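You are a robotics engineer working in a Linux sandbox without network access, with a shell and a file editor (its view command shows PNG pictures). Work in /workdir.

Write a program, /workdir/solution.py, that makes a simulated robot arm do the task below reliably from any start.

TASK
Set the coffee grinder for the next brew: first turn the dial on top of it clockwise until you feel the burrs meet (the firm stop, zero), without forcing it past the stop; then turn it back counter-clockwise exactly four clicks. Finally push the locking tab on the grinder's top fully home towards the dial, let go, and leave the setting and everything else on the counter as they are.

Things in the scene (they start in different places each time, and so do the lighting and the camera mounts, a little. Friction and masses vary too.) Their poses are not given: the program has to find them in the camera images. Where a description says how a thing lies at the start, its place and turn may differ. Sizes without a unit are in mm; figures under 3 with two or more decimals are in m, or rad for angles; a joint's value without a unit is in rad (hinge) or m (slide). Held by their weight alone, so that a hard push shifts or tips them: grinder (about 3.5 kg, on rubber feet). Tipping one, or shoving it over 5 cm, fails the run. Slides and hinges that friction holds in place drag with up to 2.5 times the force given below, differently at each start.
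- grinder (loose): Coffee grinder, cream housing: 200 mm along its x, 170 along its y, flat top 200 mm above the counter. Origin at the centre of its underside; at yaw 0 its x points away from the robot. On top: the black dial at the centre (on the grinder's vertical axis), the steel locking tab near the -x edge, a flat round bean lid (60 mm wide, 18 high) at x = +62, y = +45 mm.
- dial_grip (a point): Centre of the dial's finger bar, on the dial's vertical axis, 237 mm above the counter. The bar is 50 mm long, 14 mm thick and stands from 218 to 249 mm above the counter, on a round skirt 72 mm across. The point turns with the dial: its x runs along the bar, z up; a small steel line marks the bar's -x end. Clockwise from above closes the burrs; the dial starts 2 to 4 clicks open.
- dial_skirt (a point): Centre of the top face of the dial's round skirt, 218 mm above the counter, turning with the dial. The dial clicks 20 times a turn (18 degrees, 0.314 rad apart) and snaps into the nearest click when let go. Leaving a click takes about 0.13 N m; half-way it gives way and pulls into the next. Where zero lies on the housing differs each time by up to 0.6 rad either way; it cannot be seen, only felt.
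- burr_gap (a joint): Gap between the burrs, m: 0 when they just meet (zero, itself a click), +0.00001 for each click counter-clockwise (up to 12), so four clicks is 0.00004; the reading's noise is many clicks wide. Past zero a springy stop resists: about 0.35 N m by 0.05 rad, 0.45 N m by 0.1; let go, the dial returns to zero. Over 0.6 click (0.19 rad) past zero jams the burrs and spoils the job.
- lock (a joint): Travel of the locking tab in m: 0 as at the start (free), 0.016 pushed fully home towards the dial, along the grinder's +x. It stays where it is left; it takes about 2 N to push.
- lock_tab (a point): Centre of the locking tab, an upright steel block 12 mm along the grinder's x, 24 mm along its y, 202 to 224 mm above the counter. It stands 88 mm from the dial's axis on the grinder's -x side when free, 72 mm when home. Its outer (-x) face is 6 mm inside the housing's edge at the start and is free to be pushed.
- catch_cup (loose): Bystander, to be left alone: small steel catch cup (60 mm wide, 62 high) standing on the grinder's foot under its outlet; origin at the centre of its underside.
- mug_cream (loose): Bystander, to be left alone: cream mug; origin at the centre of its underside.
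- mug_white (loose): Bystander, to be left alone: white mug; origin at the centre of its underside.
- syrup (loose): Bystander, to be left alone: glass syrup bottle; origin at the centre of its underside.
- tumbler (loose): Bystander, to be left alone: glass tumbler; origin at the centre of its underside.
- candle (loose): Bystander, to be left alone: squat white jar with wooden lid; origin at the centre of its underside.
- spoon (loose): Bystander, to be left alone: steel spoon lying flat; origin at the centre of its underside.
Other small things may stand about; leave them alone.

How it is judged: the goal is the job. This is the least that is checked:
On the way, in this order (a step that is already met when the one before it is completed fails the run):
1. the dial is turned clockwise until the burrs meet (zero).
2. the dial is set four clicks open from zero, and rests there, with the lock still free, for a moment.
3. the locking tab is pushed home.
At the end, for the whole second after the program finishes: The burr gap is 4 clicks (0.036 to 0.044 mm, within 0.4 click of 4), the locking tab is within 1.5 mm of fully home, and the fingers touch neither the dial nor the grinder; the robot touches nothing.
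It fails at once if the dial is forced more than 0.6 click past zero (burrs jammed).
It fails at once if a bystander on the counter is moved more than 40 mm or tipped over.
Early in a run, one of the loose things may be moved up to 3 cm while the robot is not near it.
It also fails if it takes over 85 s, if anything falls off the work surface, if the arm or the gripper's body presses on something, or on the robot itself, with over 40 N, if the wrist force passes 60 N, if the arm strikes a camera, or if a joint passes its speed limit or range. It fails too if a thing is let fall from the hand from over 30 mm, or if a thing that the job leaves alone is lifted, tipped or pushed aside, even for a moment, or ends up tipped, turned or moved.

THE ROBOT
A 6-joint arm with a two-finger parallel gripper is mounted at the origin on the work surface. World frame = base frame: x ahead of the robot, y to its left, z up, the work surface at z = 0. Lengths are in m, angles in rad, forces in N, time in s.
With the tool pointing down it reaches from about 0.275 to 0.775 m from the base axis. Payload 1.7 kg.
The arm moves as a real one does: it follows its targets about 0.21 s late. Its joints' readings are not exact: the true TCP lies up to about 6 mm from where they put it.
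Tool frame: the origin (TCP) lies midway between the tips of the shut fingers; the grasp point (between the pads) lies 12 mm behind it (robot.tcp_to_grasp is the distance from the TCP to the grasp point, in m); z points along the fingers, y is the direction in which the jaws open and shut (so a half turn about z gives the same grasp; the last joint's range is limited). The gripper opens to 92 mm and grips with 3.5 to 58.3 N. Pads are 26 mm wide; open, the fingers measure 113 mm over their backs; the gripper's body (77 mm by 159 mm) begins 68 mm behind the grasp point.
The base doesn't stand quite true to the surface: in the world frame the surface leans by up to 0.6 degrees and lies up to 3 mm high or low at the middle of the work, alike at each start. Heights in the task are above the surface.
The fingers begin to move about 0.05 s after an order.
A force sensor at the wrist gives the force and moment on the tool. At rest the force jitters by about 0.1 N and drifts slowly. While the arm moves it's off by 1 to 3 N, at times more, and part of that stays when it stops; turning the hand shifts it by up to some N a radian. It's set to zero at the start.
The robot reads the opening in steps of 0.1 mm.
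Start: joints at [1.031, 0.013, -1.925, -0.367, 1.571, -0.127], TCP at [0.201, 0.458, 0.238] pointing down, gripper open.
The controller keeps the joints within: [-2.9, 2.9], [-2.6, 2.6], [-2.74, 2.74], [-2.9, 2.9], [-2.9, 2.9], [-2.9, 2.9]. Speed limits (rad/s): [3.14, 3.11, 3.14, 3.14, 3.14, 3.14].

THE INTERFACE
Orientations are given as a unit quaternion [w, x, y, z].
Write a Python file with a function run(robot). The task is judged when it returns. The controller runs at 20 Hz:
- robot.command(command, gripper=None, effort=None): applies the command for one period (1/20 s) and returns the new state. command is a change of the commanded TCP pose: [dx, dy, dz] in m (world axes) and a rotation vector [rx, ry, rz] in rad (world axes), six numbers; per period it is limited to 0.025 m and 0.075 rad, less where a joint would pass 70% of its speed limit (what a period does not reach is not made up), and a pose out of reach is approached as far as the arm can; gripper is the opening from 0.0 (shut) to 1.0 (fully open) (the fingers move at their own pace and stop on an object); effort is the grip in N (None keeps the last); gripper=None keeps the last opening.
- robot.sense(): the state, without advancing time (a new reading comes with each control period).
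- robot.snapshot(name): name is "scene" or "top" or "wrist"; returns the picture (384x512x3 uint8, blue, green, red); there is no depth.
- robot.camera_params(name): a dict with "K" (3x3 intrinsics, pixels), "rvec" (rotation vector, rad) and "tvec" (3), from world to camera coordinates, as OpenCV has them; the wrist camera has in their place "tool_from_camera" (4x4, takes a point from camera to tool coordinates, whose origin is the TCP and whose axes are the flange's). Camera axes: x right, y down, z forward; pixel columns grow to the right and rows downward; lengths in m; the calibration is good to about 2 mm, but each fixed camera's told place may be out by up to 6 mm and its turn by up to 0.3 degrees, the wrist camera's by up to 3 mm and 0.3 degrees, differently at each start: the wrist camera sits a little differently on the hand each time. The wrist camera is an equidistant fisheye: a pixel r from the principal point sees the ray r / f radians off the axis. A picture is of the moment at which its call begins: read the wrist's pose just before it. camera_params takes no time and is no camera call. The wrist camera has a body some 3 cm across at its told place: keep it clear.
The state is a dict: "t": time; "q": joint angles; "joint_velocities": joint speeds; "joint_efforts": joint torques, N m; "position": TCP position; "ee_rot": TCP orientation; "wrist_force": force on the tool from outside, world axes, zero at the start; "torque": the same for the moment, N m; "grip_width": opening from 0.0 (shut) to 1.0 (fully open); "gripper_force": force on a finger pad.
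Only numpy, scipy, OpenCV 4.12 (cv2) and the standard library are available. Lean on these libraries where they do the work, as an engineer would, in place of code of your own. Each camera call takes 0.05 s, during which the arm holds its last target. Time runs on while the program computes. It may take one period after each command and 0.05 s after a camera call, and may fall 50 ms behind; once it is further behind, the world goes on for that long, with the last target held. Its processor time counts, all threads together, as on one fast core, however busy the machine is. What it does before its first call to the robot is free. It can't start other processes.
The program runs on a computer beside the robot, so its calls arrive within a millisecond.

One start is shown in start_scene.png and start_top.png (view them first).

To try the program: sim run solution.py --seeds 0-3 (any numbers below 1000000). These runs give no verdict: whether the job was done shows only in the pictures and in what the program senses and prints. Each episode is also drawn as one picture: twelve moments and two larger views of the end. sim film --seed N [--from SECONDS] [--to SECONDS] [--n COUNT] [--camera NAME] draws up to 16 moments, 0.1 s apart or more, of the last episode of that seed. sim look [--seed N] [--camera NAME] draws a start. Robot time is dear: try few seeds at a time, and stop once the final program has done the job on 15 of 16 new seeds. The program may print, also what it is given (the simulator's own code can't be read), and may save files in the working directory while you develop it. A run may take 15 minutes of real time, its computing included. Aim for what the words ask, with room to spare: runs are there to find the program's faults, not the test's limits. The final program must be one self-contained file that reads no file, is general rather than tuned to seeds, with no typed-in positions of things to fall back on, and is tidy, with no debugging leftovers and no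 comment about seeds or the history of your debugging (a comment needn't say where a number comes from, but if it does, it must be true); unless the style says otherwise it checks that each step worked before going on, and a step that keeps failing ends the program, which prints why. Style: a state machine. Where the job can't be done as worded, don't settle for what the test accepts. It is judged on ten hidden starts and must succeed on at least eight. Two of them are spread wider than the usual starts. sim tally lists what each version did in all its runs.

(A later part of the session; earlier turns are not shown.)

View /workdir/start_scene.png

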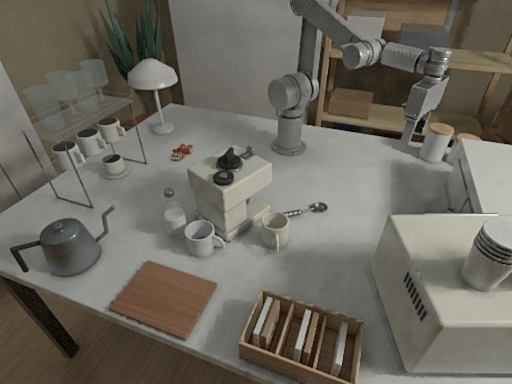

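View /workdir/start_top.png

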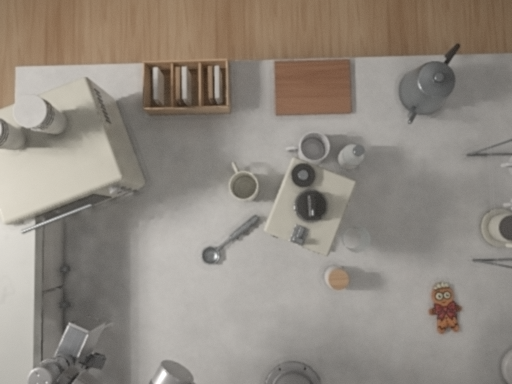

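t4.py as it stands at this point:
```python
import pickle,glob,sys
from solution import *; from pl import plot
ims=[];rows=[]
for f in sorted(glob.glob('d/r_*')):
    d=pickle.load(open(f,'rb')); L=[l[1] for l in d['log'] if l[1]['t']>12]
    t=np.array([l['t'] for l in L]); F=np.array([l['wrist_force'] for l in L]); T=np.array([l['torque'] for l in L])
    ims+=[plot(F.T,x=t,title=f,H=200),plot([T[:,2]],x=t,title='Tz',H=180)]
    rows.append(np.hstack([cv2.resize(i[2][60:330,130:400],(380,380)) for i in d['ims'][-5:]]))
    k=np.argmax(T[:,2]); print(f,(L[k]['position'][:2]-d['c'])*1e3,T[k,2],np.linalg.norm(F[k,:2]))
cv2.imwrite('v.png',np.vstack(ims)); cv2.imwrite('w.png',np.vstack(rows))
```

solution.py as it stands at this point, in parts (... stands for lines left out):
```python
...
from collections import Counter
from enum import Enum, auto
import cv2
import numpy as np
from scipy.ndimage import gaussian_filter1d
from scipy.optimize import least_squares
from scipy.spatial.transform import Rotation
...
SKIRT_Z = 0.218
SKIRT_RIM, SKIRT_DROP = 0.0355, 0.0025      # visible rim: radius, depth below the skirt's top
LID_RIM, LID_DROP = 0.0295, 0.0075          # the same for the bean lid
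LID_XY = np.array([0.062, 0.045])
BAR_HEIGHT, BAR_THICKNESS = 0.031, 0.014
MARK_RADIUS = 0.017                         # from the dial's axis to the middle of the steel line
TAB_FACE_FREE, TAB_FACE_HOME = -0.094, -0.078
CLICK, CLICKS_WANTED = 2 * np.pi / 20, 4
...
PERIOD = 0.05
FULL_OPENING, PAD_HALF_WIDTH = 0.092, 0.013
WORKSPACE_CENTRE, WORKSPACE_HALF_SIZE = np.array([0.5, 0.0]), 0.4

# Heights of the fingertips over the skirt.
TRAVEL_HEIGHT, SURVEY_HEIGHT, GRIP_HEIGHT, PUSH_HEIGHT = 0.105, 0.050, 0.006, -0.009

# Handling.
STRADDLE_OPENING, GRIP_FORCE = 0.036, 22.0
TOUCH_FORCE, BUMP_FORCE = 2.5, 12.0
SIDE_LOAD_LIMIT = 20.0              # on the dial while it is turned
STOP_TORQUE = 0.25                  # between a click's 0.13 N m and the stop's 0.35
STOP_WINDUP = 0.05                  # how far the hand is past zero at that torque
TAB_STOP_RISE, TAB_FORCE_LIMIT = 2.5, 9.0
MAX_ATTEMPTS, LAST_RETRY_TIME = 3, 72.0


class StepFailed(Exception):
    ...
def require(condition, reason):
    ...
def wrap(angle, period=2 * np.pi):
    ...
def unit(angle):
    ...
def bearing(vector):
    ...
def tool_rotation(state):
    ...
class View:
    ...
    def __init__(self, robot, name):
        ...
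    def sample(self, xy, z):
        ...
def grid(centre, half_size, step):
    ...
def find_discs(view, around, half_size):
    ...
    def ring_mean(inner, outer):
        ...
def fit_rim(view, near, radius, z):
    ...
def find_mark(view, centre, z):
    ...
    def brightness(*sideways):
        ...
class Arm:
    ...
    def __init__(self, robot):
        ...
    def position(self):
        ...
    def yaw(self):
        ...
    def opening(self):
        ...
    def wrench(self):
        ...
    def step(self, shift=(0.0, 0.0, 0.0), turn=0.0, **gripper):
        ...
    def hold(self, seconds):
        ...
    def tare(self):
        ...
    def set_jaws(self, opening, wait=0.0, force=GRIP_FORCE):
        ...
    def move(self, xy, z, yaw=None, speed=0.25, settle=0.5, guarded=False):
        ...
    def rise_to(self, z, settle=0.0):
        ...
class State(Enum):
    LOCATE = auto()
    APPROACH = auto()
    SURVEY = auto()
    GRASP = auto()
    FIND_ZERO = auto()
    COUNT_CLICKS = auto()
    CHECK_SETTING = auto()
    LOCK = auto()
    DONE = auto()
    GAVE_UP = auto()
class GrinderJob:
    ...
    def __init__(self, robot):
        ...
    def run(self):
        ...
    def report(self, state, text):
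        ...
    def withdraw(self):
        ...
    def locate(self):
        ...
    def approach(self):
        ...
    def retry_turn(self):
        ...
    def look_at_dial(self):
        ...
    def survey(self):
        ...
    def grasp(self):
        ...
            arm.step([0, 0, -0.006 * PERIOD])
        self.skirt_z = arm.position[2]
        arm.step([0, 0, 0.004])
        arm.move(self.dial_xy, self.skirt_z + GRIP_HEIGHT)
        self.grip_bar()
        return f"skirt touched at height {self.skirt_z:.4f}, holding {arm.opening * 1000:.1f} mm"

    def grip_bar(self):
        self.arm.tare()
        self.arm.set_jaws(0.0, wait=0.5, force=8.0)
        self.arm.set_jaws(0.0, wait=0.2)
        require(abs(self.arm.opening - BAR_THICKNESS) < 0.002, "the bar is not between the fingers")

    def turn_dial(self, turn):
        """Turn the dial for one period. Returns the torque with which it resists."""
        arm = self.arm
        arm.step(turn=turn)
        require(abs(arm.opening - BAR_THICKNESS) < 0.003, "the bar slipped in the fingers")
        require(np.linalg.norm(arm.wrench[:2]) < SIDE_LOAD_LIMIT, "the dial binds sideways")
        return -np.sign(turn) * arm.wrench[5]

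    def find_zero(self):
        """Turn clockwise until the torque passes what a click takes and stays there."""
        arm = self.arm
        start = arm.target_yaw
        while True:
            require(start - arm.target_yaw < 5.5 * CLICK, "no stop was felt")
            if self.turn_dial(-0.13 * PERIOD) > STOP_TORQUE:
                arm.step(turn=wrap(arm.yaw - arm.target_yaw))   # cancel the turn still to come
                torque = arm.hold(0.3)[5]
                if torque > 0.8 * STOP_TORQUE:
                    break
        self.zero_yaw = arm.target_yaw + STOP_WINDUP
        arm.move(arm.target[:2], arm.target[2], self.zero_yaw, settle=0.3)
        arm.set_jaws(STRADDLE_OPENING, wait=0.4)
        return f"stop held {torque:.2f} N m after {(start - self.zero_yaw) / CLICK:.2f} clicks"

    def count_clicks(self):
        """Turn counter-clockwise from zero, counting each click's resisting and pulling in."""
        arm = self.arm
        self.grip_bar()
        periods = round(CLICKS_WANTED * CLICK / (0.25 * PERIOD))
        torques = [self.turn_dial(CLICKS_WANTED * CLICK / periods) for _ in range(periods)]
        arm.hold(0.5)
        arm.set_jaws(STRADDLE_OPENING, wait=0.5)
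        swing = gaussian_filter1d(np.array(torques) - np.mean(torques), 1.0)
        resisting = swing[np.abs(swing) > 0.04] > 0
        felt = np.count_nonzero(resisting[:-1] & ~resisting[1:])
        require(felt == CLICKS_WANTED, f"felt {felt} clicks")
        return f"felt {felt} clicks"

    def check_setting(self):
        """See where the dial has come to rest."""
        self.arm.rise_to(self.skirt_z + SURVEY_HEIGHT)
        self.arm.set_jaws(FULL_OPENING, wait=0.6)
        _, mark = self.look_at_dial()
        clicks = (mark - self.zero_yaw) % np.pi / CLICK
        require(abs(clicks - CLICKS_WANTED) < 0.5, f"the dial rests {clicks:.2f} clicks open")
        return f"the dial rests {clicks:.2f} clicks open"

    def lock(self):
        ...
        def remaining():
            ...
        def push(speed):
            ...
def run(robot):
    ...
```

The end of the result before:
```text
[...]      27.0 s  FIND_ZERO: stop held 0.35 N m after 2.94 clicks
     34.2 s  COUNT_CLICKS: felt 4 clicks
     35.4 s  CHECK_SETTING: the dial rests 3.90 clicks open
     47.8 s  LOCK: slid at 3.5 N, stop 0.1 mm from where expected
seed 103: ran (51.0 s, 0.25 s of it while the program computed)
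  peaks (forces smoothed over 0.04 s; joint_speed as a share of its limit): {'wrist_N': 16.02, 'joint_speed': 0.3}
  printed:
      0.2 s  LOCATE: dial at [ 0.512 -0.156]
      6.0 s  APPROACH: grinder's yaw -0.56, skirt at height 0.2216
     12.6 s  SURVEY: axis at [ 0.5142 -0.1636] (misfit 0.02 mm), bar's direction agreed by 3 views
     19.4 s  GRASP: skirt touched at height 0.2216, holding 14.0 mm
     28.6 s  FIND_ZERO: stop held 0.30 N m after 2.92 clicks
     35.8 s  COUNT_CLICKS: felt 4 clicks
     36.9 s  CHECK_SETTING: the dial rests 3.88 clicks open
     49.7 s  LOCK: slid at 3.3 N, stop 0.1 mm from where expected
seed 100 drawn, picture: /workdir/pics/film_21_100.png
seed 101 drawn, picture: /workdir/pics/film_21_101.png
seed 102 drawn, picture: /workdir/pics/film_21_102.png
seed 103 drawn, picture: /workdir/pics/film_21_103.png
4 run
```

```bash
cd /workdir; mkdir -p old; mv d/r_* old/; cat solution.py devtail.py > dev.py; sim run dev.py --seeds 103 | head -3; python3 t4.py; python3 - <<'E'
import pickle,glob,numpy as np
np.set_printoptions(precision=2,suppress=True,linewidth=200)
d=pickle.load(open(glob.glob('d/r_*')[0],'rb'))
for c,s in d['log'][::8]:
    if 17<s['t']<37: print('%.1f'%s['t'],(s['position']-[*d['c'],d['z']])*1e3,s['wrist_force'],s['torque'],s['q']*1e3)
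E
```

View /workdir/v.png

```text
seed 103: ran (50.91 s, 0.16 s of it while the program computed)
  peaks (forces smoothed over 0.04 s; joint_speed as a share of its limit): {'wrist_N': 16.09, 'joint_speed': 0.3}
  printed:
d/r_0.514_-0.164.pkl [0.14278868 0.27061195] 0.32324756924000286 4.963989650698594
17.3 [0.21 0.15 0.09] [-1.5   0.23  1.72] [ 0.09  0.26 -0.01] [ -425.01   156.93 -1826.46  -413.01  1570.62 -1205.02]
17.7 [-0.11  0.3   0.26] [ 0.9  -0.43  0.94] [-0.13 -0.25 -0.  ] [ -425.02   157.27 -1822.75  -405.73  1570.63 -1205.03]
18.1 [-0.02  0.26  5.78] [ 0.29  0.1  -0.07] [ 0.01 -0.02  0.01] [ -425.02   149.46 -1814.5   -392.19  1570.63 -1205.02]
18.5 [0.09 0.21 6.4 ] [ 0.2  -0.17 -0.14] [-0.02 -0.01 -0.02] [ -425.02   148.72 -1813.73  -391.45  1570.63 -1205.03]
18.9 [0.06 0.35 6.49] [-1.53  0.37  0.25] [0.01 0.27 0.04] [ -424.83   148.43 -1813.66  -390.96  1570.69 -1205.06]
19.3 [0.06 0.33 6.5 ] [-0.66 -0.35 -0.11] [-0.23  0.08  0.08] [ -424.84   148.44 -1813.65  -390.98  1570.65 -1205.06]
19.7 [0.07 0.34 6.5 ] [-0.77 -0.06 -0.24] [-0.15  0.03  0.14] [ -424.83   148.44 -1813.66  -390.99  1570.67 -1184.1 ]
20.1 [0.06 0.33 6.5 ] [-0.68 -0.74 -0.28] [-0.24  0.03  0.06] [ -424.85   148.44 -1813.65  -390.99  1570.66 -1133.61]
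20.5 [0.07 0.32 6.51] [-0.09 -1.2  -1.22] [-0.31  0.04  0.03] [ -424.85   148.44 -1813.61  -390.99  1570.64 -1081.61]
20.9 [0.07 0.31 6.51] [-0.3  -1.26 -1.23] [-0.37 -0.    0.  ] [ -424.86   148.45 -1813.6   -390.99  1570.62 -1029.61]
21.3 [0.07 0.3  6.51] [-0.06 -1.81 -1.24] [-0.46 -0.03 -0.07] [ -424.87   148.45 -1813.61  -390.99  1570.6   -977.6 ]
21.7 [0.06 0.29 6.51] [-0.29 -2.84 -1.58] [-0.62 -0.09 -0.08] [ -424.89   148.46 -1813.61  -391.    1570.58  -925.78]
22.1 [0.07 0.31 6.51] [ 0.03 -1.49 -2.02] [-0.42 -0.2   0.12] [ -424.86   148.46 -1813.6   -390.99  1570.63  -874.02]
22.5 [0.09 0.3  6.52] [-0.5  -1.83 -1.96] [-0.47 -0.14  0.05] [ -424.86   148.46 -1813.62  -391.1   1570.62  -821.66]
22.9 [0.1  0.28 6.53] [-0.19 -2.29 -2.88] [-0.52 -0.14  0.04] [ -424.87   148.48 -1813.64  -391.21  1570.61  -769.63]
23.3 [0.1  0.27 6.54] [ 0.16 -2.65 -3.32] [-0.58 -0.17 -0.02] [ -424.88   148.47 -1813.62  -391.22  1570.59  -717.62]
23.7 [0.12 0.26 6.55] [-0.18 -2.82 -3.73] [-0.65 -0.1  -0.07] [ -424.88   148.48 -1813.64  -391.33  1570.58  -665.61]
24.1 [0.11 0.25 6.53] [-0.6  -3.52 -3.81] [-0.75 -0.13 -0.06] [ -424.9    148.5  -1813.65  -391.32  1570.55  -613.79]
24.5 [0.13 0.28 6.54] [-0.35 -3.52 -4.07] [-0.67 -0.21  0.12] [ -424.89   148.49 -1813.64  -391.32  1570.7   -562.03]
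24.9 [0.12 0.28 6.54] [-0.05 -3.42 -3.68] [-0.77 -0.22  0.09] [ -424.89   148.49 -1813.65  -391.32  1570.69  -509.67]
25.3 [0.13 0.27 6.55] [ 0.09 -4.22 -3.74] [-0.85 -0.27  0.01] [ -424.91   148.5  -1813.63  -391.33  1570.68  -457.63]
25.7 [0.14 0.25 6.56] [ 0.25 -4.21 -4.82] [-0.91 -0.25 -0.01] [ -424.91   148.51 -1813.59  -391.33  1570.65  -405.63]
26.1 [0.13 0.25 6.56] [-0.03 -4.28 -4.68] [-0.99 -0.27 -0.07] [ -424.92   148.5  -1813.6   -391.32  1570.64  -353.63]
26.5 [0.12 0.24 6.55] [ 0.1  -5.09 -4.95] [-1.09 -0.25 -0.07] [ -424.93   148.52 -1813.6   -391.32  1570.61  -301.72]
26.9 [0.14 0.28 6.55] [ 0.31 -5.41 -5.47] [-1.07 -0.37  0.17] [ -424.92   148.52 -1813.6   -391.32  1570.77  -250.12]
27.3 [0.14 0.27 6.55] [ 0.36 -5.14 -5.65] [-1.11 -0.36  0.26] [ -424.92   148.51 -1813.6   -391.33  1570.75  -231.91]
27.7 [0.14 0.27 6.55] [-0.31 -4.87 -5.64] [-1.05 -0.3   0.09] [ -424.93   148.51 -1813.6   -391.33  1570.76  -258.17]
28.1 [0.54 0.82 6.77] [-0.27 -0.16 -0.65] [ 0.01 -0.01 -0.03] [ -424.83   148.46 -1813.25  -391.42  1573.48  -283.88]
28.5 [0.63 0.33 7.18] [-0.14 -0.27 -0.48] [-0.02 -0.   -0.01] [ -424.83   148.44 -1812.44  -391.44  1571.7   -286.98]
28.9 [0.56 0.18 7.18] [-0.08 -0.56 -0.45] [-0.04 -0.02 -0.  ] [ -424.83   148.44 -1812.44  -391.43  1570.95  -287.4 ]
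29.3 [0.49 0.01 7.18] [ 1.15 -1.92  0.28] [-0.33 -0.28 -0.  ] [ -424.85   148.43 -1812.49  -391.51  1570.16  -287.4 ]
29.7 [0.48 0.   7.13] [ 1.18 -2.22  2.84] [-0.39 -0.27 -0.05] [ -424.86   148.39 -1812.78  -391.93  1570.14  -293.09]
30.1 [0.46 0.02 7.12] [ 1.16 -1.64  4.87] [-0.32 -0.31 -0.08] [ -424.85   148.35 -1812.89  -391.98  1570.17  -374.74]
30.5 [0.47 0.05 7.12] [1.11 0.09 5.01] [-0.09 -0.28  0.01] [ -424.82   148.34 -1812.9   -391.98  1570.22  -473.95]
30.9 [0.48 0.1  7.1 ] [0.94 0.33 5.43] [-0.01 -0.19  0.08] [ -424.82   148.35 -1812.9   -391.96  1570.42  -573.77]
31.3 [0.47 0.11 7.09] [0.49 1.37 6.47] [ 0.06 -0.06 -0.12] [ -424.8    148.33 -1812.95  -391.97  1570.42  -672.62]
31.7 [0.48 0.15 7.09] [-0.19  1.76  7.17] [ 0.18  0.05 -0.01] [ -424.8    148.33 -1812.96  -391.95  1570.57  -772.47]
32.1 [0.48 0.19 7.08] [-0.88  2.51  7.54] [0.31 0.17 0.09] [ -424.78   148.31 -1813.01  -391.95  1570.72  -872.33]
32.5 [0.47 0.19 7.06] [-1.99  2.77  7.8 ] [ 0.34  0.43 -0.14] [ -424.8    148.31 -1813.02  -391.93  1570.71  -971.14]
32.9 [0.48 0.22 7.07] [-2.92  3.78  7.71] [ 0.51  0.6  -0.04] [ -424.78   148.3  -1813.02  -391.91  1570.8  -1071.01]
33.3 [0.47 0.25 7.05] [-4.01  4.98  9.13] [0.68 0.72 0.06] [ -424.76   148.28 -1813.07  -391.91  1570.87 -1170.86]
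33.7 [0.45 0.25 7.03] [-4.73  4.59 10.36] [ 0.61  0.98 -0.15] [ -424.78   148.27 -1813.12  -391.91  1570.91 -1269.65]
34.1 [0.45 0.27 7.03] [-5.53  5.42 10.78] [ 0.79  1.16 -0.07] [ -424.77   148.26 -1813.13  -391.89  1570.93 -1369.56]
34.5 [0.44 0.28 7.  ] [-6.64  6.22 12.13] [0.89 1.34 0.05] [ -424.75   148.25 -1813.19  -391.88  1570.94 -1469.39]
34.9 [0.43 0.28 7.  ] [-7.68  6.45 12.12] [ 0.94  1.55 -0.01] [ -424.76   148.24 -1813.19  -391.87  1570.93 -1539.21]
35.3 [-0.4   0.65  5.6 ] [-0.03 -0.02 -0.48] [-0.01 -0.01 -0.  ] [ -424.9    148.45 -1815.82  -391.81  1571.26 -1544.4 ]
35.7 [-0.43  0.59  5.61] [-0.11 -0.06 -0.2 ] [-0.01  0.02  0.  ] [ -424.9    148.44 -1815.8   -391.81  1570.95 -1544.4 ]
36.1 [ 0.43  0.16 30.43] [ 0.2   0.61 -0.82] [-0.03  0.03 -0.  ] [ -424.9    124.52 -1757.47  -307.52  1570.78 -1544.4 ]
36.5 [-0.03  0.36 48.8 ] [-0.1   0.51 -0.45] [0.01 0.01 0.02] [ -424.91   105.6  -1718.81  -251.73  1570.77 -1544.4 ]
36.9 [-0.01  0.03 50.37] [-0.27  0.42 -0.83] [-0.01  0.04  0.03] [ -425.38   103.85 -1716.67  -249.48  1570.6  -1543.8 ]
```

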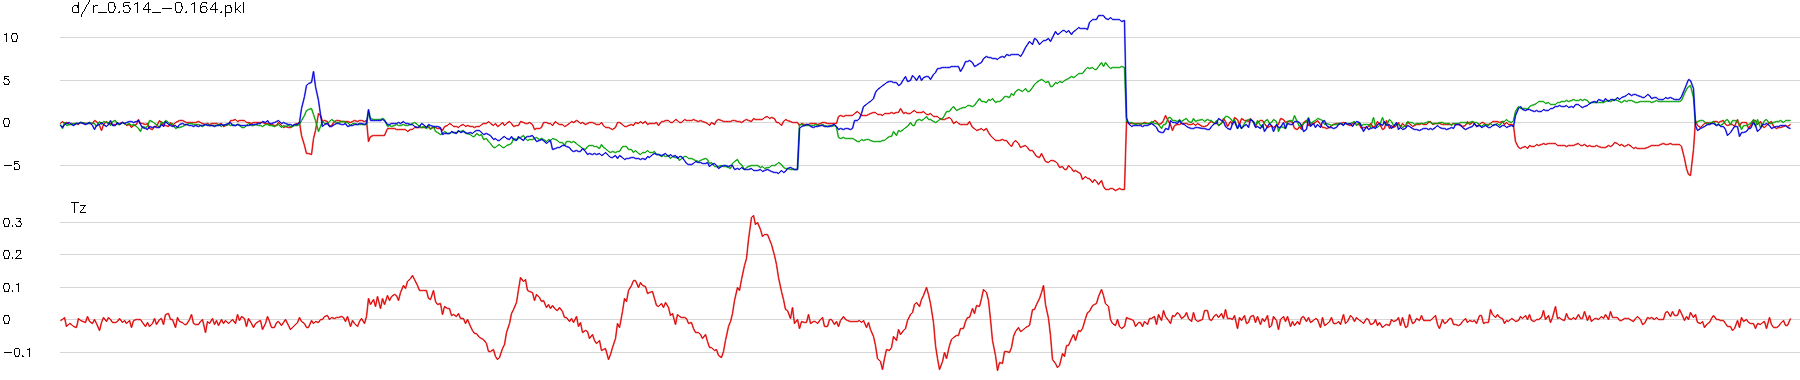

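```bash
cd /workdir; python3 - <<'E'
s=open('solution.py').read()
old=s[s.index("    def grip_bar"):s.index("    def check_setting")]
new='''    def grip_bar(self):
        self.arm.tare()
        self.arm.set_jaws(0.0, wait=0.5 * self.arm.opening / STRADDLE_OPENING, force=8.0)
        self.arm.set_jaws(0.0, wait=0.1)
        require(abs(self.arm.opening - BAR_THICKNESS) < 0.002, "the bar is not between the fingers")

    def turn_dial(self, turn):
        """Turn the dial for one period. Returns its torque on the hand, counter-clockwise."""
        arm = self.arm
        arm.step(turn=turn)
        require(abs(arm.opening - BAR_THICKNESS) < 0.003, "the bar slipped in the fingers")
        require(np.linalg.norm(arm.wrench[:2]) < SIDE_LOAD_LIMIT, "the dial binds sideways")
        return arm.wrench[5]

    def find_zero(self):
        """Turn clockwise until the torque passes what a click takes and stays there."""
        arm = self.arm
        start = arm.target_yaw
        while True:
            require(start - arm.target_yaw < 5.5 * CLICK, "no stop was felt")
            if self.turn_dial(-0.13 * PERIOD) > STOP_TORQUE:
                arm.step(turn=wrap(arm.yaw - arm.target_yaw))   # cancel the turn still to come
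                torque = arm.hold(0.3)[5]
                if torque > 0.8 * STOP_TORQUE:
                    break
        self.zero_yaw = arm.target_yaw + STOP_WINDUP
        arm.move(arm.target[:2], arm.target[2], self.zero_yaw, settle=0.3)
        arm.set_jaws(EASED_OPENING, wait=0.15)
        return f"stop held {torque:.2f} N m after {(start - self.zero_yaw) / CLICK:.2f} clicks"

    def count_clicks(self):
        """Open the dial a click at a time, feeling each one resist and then pull in.

        Letting go at every click keeps any slight misalignment from loading the grinder.
        """
        turns = np.r_[np.full(22, CLICK / 22), np.zeros(7)]     # the zeros let the arm catch up
        swings = []
        for click in range(1, CLICKS_WANTED + 1):
            self.grip_bar()
            torques = gaussian_filter1d([self.turn_dial(turn) for turn in turns], 0.7)
            self.arm.set_jaws(EASED_OPENING, wait=0.15)
            swings.append(np.max(torques - np.minimum.accumulate(torques)))
            require(swings[-1] > CLICK_TORQUE, f"click {click} was not felt")
        self.arm.set_jaws(STRADDLE_OPENING, wait=0.3)
        return f"felt {len(swings)} clicks, torque swings {np.round(swings, 2)} N m"

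'''
s=s.replace(old,new)
s=s.replace("STRADDLE_OPENING, GRIP_FORCE = 0.036, 22.0","STRADDLE_OPENING, EASED_OPENING, GRIP_FORCE = 0.036, 0.020, 22.0")
s=s.replace("STOP_TORQUE = 0.25                  # between a click's 0.13 N m and the stop's 0.35","CLICK_TORQUE = 0.13                 # to leave a click\nSTOP_TORQUE = 0.25                  # well above a click's, and met early in the stop's spring")
open('solution.py','w').write(s)
E
rm d/r_*; cat solution.py devtail.py > dev.py; sim run dev.py --seeds 103-105; python3 t4.py
```

View /workdir/v.png

```text
seed 103: ran (53.58 s, 0.23 s of it while the program computed)
  peaks (forces smoothed over 0.04 s; joint_speed as a share of its limit): {'wrist_N': 16.04, 'joint_speed': 0.3}
  printed:
      0.1 s  LOCATE: dial at [ 0.512 -0.156]
      5.9 s  APPROACH: grinder's yaw -0.56, skirt at height 0.2215
     12.5 s  SURVEY: axis at [ 0.5141 -0.1636] (misfit 0.01 mm), bar's direction agreed by 3 views
     19.2 s  GRASP: skirt touched at height 0.2216, holding 14.0 mm
     28.1 s  FIND_ZERO: stop held 0.29 N m after 2.92 clicks
     38.2 s  COUNT_CLICKS: felt 4 clicks, torque swings [0.23 0.23 0.25 0.24] N m
     39.4 s  CHECK_SETTING: the dial rests 3.88 clicks open
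     52.2 s  LOCK: slid at 3.0 N, stop 0.1 mm from where expected
seed 104: ran (53.57 s, 0.37 s of it while the program computed)
  peaks (forces smoothed over 0.04 s; joint_speed as a share of its limit): {'wrist_N': 10.15, 'joint_speed': 0.31}
  printed:
      0.2 s  LOCATE: dial at [ 0.518 -0.058]
      5.5 s  APPROACH: grinder's yaw -0.45, skirt at height 0.2235
     12.0 s  SURVEY: axis at [ 0.5239 -0.0565] (misfit 0.05 mm), bar's direction agreed by 3 views
     20.7 s  GRASP: skirt touched at height 0.2207, holding 14.0 mm
     29.5 s  FIND_ZERO: stop held 0.32 N m after 2.90 clicks
     39.6 s  COUNT_CLICKS: felt 4 clicks, torque swings [0.23 0.21 0.24 0.23] N m
     40.8 s  CHECK_SETTING: the dial rests 3.91 clicks open
     52.2 s  LOCK: slid at 3.9 N, stop 0.0 mm from where expected
seed 105: ran (52.84 s, 0.34 s of it while the program computed)
  peaks (forces smoothed over 0.04 s; joint_speed as a share of its limit): {'wrist_N': 11.44, 'joint_speed': 0.29}
  printed:
      0.1 s  LOCATE: dial at [0.596 0.088]
      5.1 s  APPROACH: grinder's yaw -0.07, skirt at height 0.2203
     11.7 s  SURVEY: axis at [0.5906 0.0841] (misfit 0.03 mm), bar's direction agreed by 3 views
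     20.0 s  GRASP: skirt touched at height 0.2205, holding 13.9 mm
     28.8 s  FIND_ZERO: stop held 0.28 N m after 2.92 clicks
     39.0 s  COUNT_CLICKS: felt 4 clicks, torque swings [0.19 0.23 0.22 0.23] N m
     40.2 s  CHECK_SETTING: the dial rests 3.90 clicks open
     51.5 s  LOCK: slid at 3.0 N, stop 0.3 mm from where expected
seed 103 drawn, picture: /workdir/pics/film_25_103.png
seed 104 drawn, picture: /workdir/pics/film_25_104.png
seed 105 drawn, picture: /workdir/pics/film_25_105.png
3 run
d/r_0.514_-0.164.pkl [0.13687666 0.26401395] 0.3218526625279469 5.1912372082845275
d/r_0.524_-0.057.pkl [0.08531062 0.03993831] 0.3494992889074743 4.140106209657552
d/r_0.591_0.084.pkl [0.09429978 0.12708881] 0.31039535070842483 6.733124106158687
```

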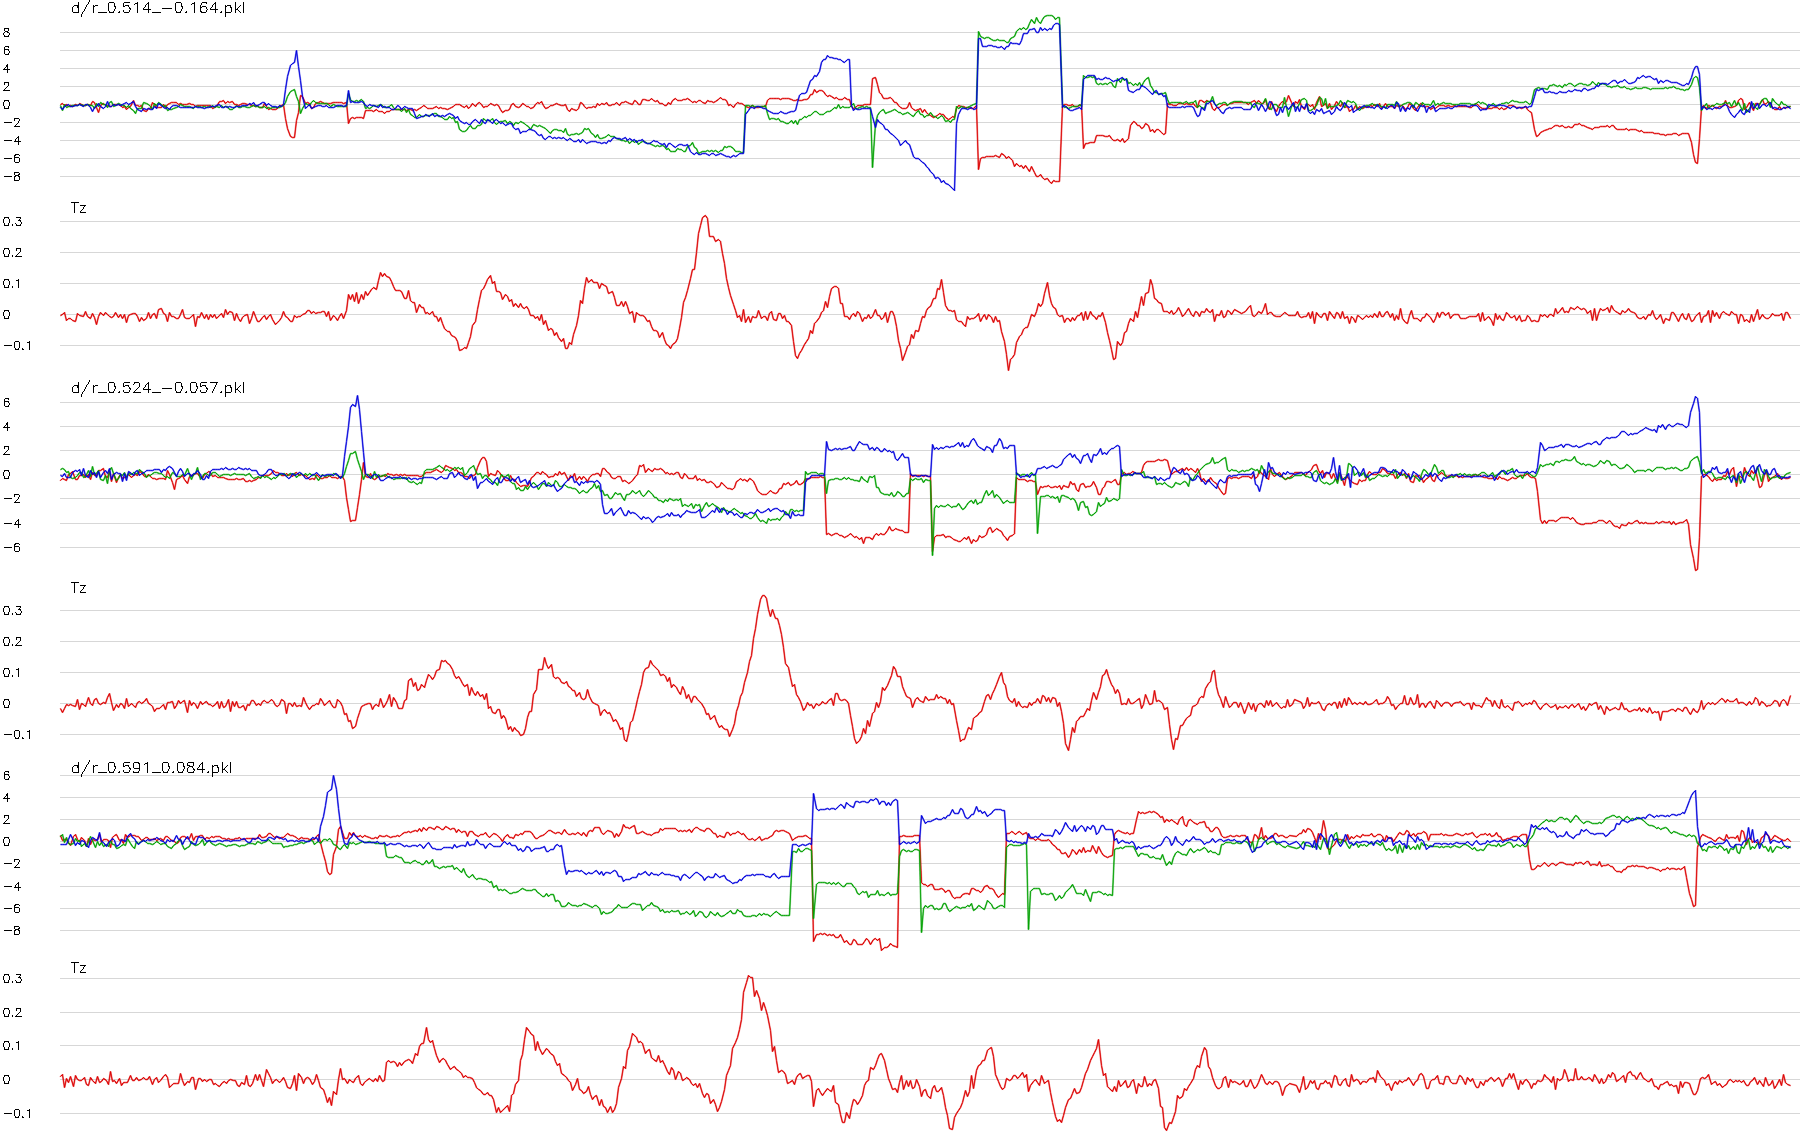

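```bash
cd /workdir; python3 - <<'E'
s=open('solution.py').read()
old=s[s.index("        self.grip_bar()\n        return f\"skirt"):s.index("    def turn_dial")]
new='''        arm.tare()
        arm.set_jaws(0.0, wait=0.5, force=8.0)      # softly first, while the bar lines up
        arm.set_jaws(0.0, wait=0.1)
        require(abs(arm.opening - BAR_THICKNESS) < 0.002, "the bar is not between the fingers")
        return f"skirt touched at height {self.skirt_z:.4f}, holding {arm.opening * 1000:.1f} mm"

'''
s=s.replace(old,new)
s=s.replace('''self.zero_yaw, settle=0.3)
        arm.set_jaws(EASED_OPENING, wait=0.15)
''','''self.zero_yaw)
''')
old=s[s.index("    def count_clicks"):s.index("    def check_setting")]
new='''    def count_clicks(self):
        """Open the dial by the wanted clicks, feeling each one resist and then pull in."""
        periods = CLICKS_WANTED * 25
        turns = np.r_[np.full(periods, CLICKS_WANTED * CLICK / periods), np.zeros(10)]
        torques = gaussian_filter1d([self.turn_dial(turn) for turn in turns], 1.0)
        self.arm.set_jaws(STRADDLE_OPENING, wait=0.5)
        swing = torques - torques.mean()
        resisting = swing[np.abs(swing) > CLICK_TORQUE / 3] < 0
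        felt = np.count_nonzero(resisting[:-1] & ~resisting[1:])
        require(felt == CLICKS_WANTED, f"felt {felt} clicks")
        return f"felt {felt} clicks"

'''
s=s.replace(old,new)
s=s.replace("STRADDLE_OPENING, EASED_OPENING, GRIP_FORCE = 0.036, 0.020, 22.0","STRADDLE_OPENING, GRIP_FORCE = 0.036, 22.0")
open('solution.py','w').write(s)
E
rm d/r_*; cat solution.py devtail.py > dev.py; sim run dev.py --seeds 103-106; python3 t4.py
```

View /workdir/v.png

```text
seed 103: ran (49.47 s, 0.22 s of it while the program computed)
  peaks (forces smoothed over 0.04 s; joint_speed as a share of its limit): {'wrist_N': 8.65, 'joint_speed': 0.3}
  printed:
      0.1 s  LOCATE: dial at [ 0.512 -0.156]
      5.9 s  APPROACH: grinder's yaw -0.56, skirt at height 0.2215
     12.5 s  SURVEY: axis at [ 0.5141 -0.1636] (misfit 0.01 mm), bar's direction agreed by 3 views
     19.2 s  GRASP: skirt touched at height 0.2216, holding 14.0 mm
     28.1 s  FIND_ZERO: stop held 0.29 N m after 2.92 clicks
     34.1 s  COUNT_CLICKS: felt 4 clicks
     35.3 s  CHECK_SETTING: the dial rests 3.88 clicks open
     48.1 s  LOCK: slid at 3.1 N, stop 0.1 mm from where expected
seed 104: ran (49.4 s, 0.3 s of it while the program computed)
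  peaks (forces smoothed over 0.04 s; joint_speed as a share of its limit): {'wrist_N': 9.7, 'joint_speed': 0.3}
  printed:
      0.2 s  LOCATE: dial at [ 0.518 -0.058]
      5.4 s  APPROACH: grinder's yaw -0.45, skirt at height 0.2235
     12.0 s  SURVEY: axis at [ 0.524  -0.0565] (misfit 0.15 mm), bar's direction agreed by 3 views
     20.6 s  GRASP: skirt touched at height 0.2207, holding 14.0 mm
     29.4 s  FIND_ZERO: stop held 0.30 N m after 2.90 clicks
     35.5 s  COUNT_CLICKS: felt 4 clicks
     36.6 s  CHECK_SETTING: the dial rests 3.90 clicks open
     48.0 s  LOCK: slid at 3.7 N, stop 0.1 mm from where expected
seed 105: ran (48.75 s, 0.3 s of it while the program computed)
  peaks (forces smoothed over 0.04 s; joint_speed as a share of its limit): {'wrist_N': 6.95, 'joint_speed': 0.29}
  printed:
      0.1 s  LOCATE: dial at [0.596 0.088]
      5.0 s  APPROACH: grinder's yaw -0.07, skirt at height 0.2203
     11.8 s  SURVEY: axis at [0.5906 0.0841] (misfit 0.02 mm), bar's direction agreed by 3 views
     20.0 s  GRASP: skirt touched at height 0.2205, holding 13.9 mm
     28.9 s  FIND_ZERO: stop held 0.30 N m after 2.94 clicks
     35.0 s  COUNT_CLICKS: felt 4 clicks
     36.1 s  CHECK_SETTING: the dial rests 3.94 clicks open
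     47.4 s  LOCK: slid at 3.0 N, stop 0.2 mm from where expected
seed 106: ran (54.78 s, 0.28 s of it while the program computed)
  peaks (forces smoothed over 0.04 s; joint_speed as a share of its limit): {'wrist_N': 10.03, 'joint_speed': 0.32}
  printed:
      0.2 s  LOCATE: dial at [0.512 0.048]
      4.9 s  APPROACH: grinder's yaw 0.48, skirt at height 0.2220
     12.4 s  SURVEY: axis at [0.5162 0.0573] (misfit 0.05 mm), bar's direction agreed by 3 views
     22.7 s  GRASP: skirt touched at height 0.2199, holding 13.9 mm
     34.1 s  FIND_ZERO: stop held 0.29 N m after 4.00 clicks
     40.2 s  COUNT_CLICKS: felt 4 clicks
     41.4 s  CHECK_SETTING: the dial rests 3.89 clicks open
     53.4 s  LOCK: slid at 2.0 N, stop 0.1 mm from where expected
seed 103 drawn, picture: /workdir/pics/film_29_103.png
seed 104 drawn, picture: /workdir/pics/film_29_104.png
seed 105 drawn, picture: /workdir/pics/film_29_105.png
seed 106 drawn, picture: /workdir/pics/film_29_106.png
4 run
d/r_0.514_-0.164.pkl [0.13687666 0.26401395] 0.3218526625279469 5.1912372082845275
d/r_0.516_0.057.pkl [0.10575483 0.2262753 ] 0.3253246467315053 6.2279145927964095
d/r_0.524_-0.057.pkl [0.10799481 0.09848791] 0.3279369424545833 6.352861053937219
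d/r_0.591_0.084.pkl [0.09927291 0.12633829] 0.3344766954819816 6.597128748550108
```

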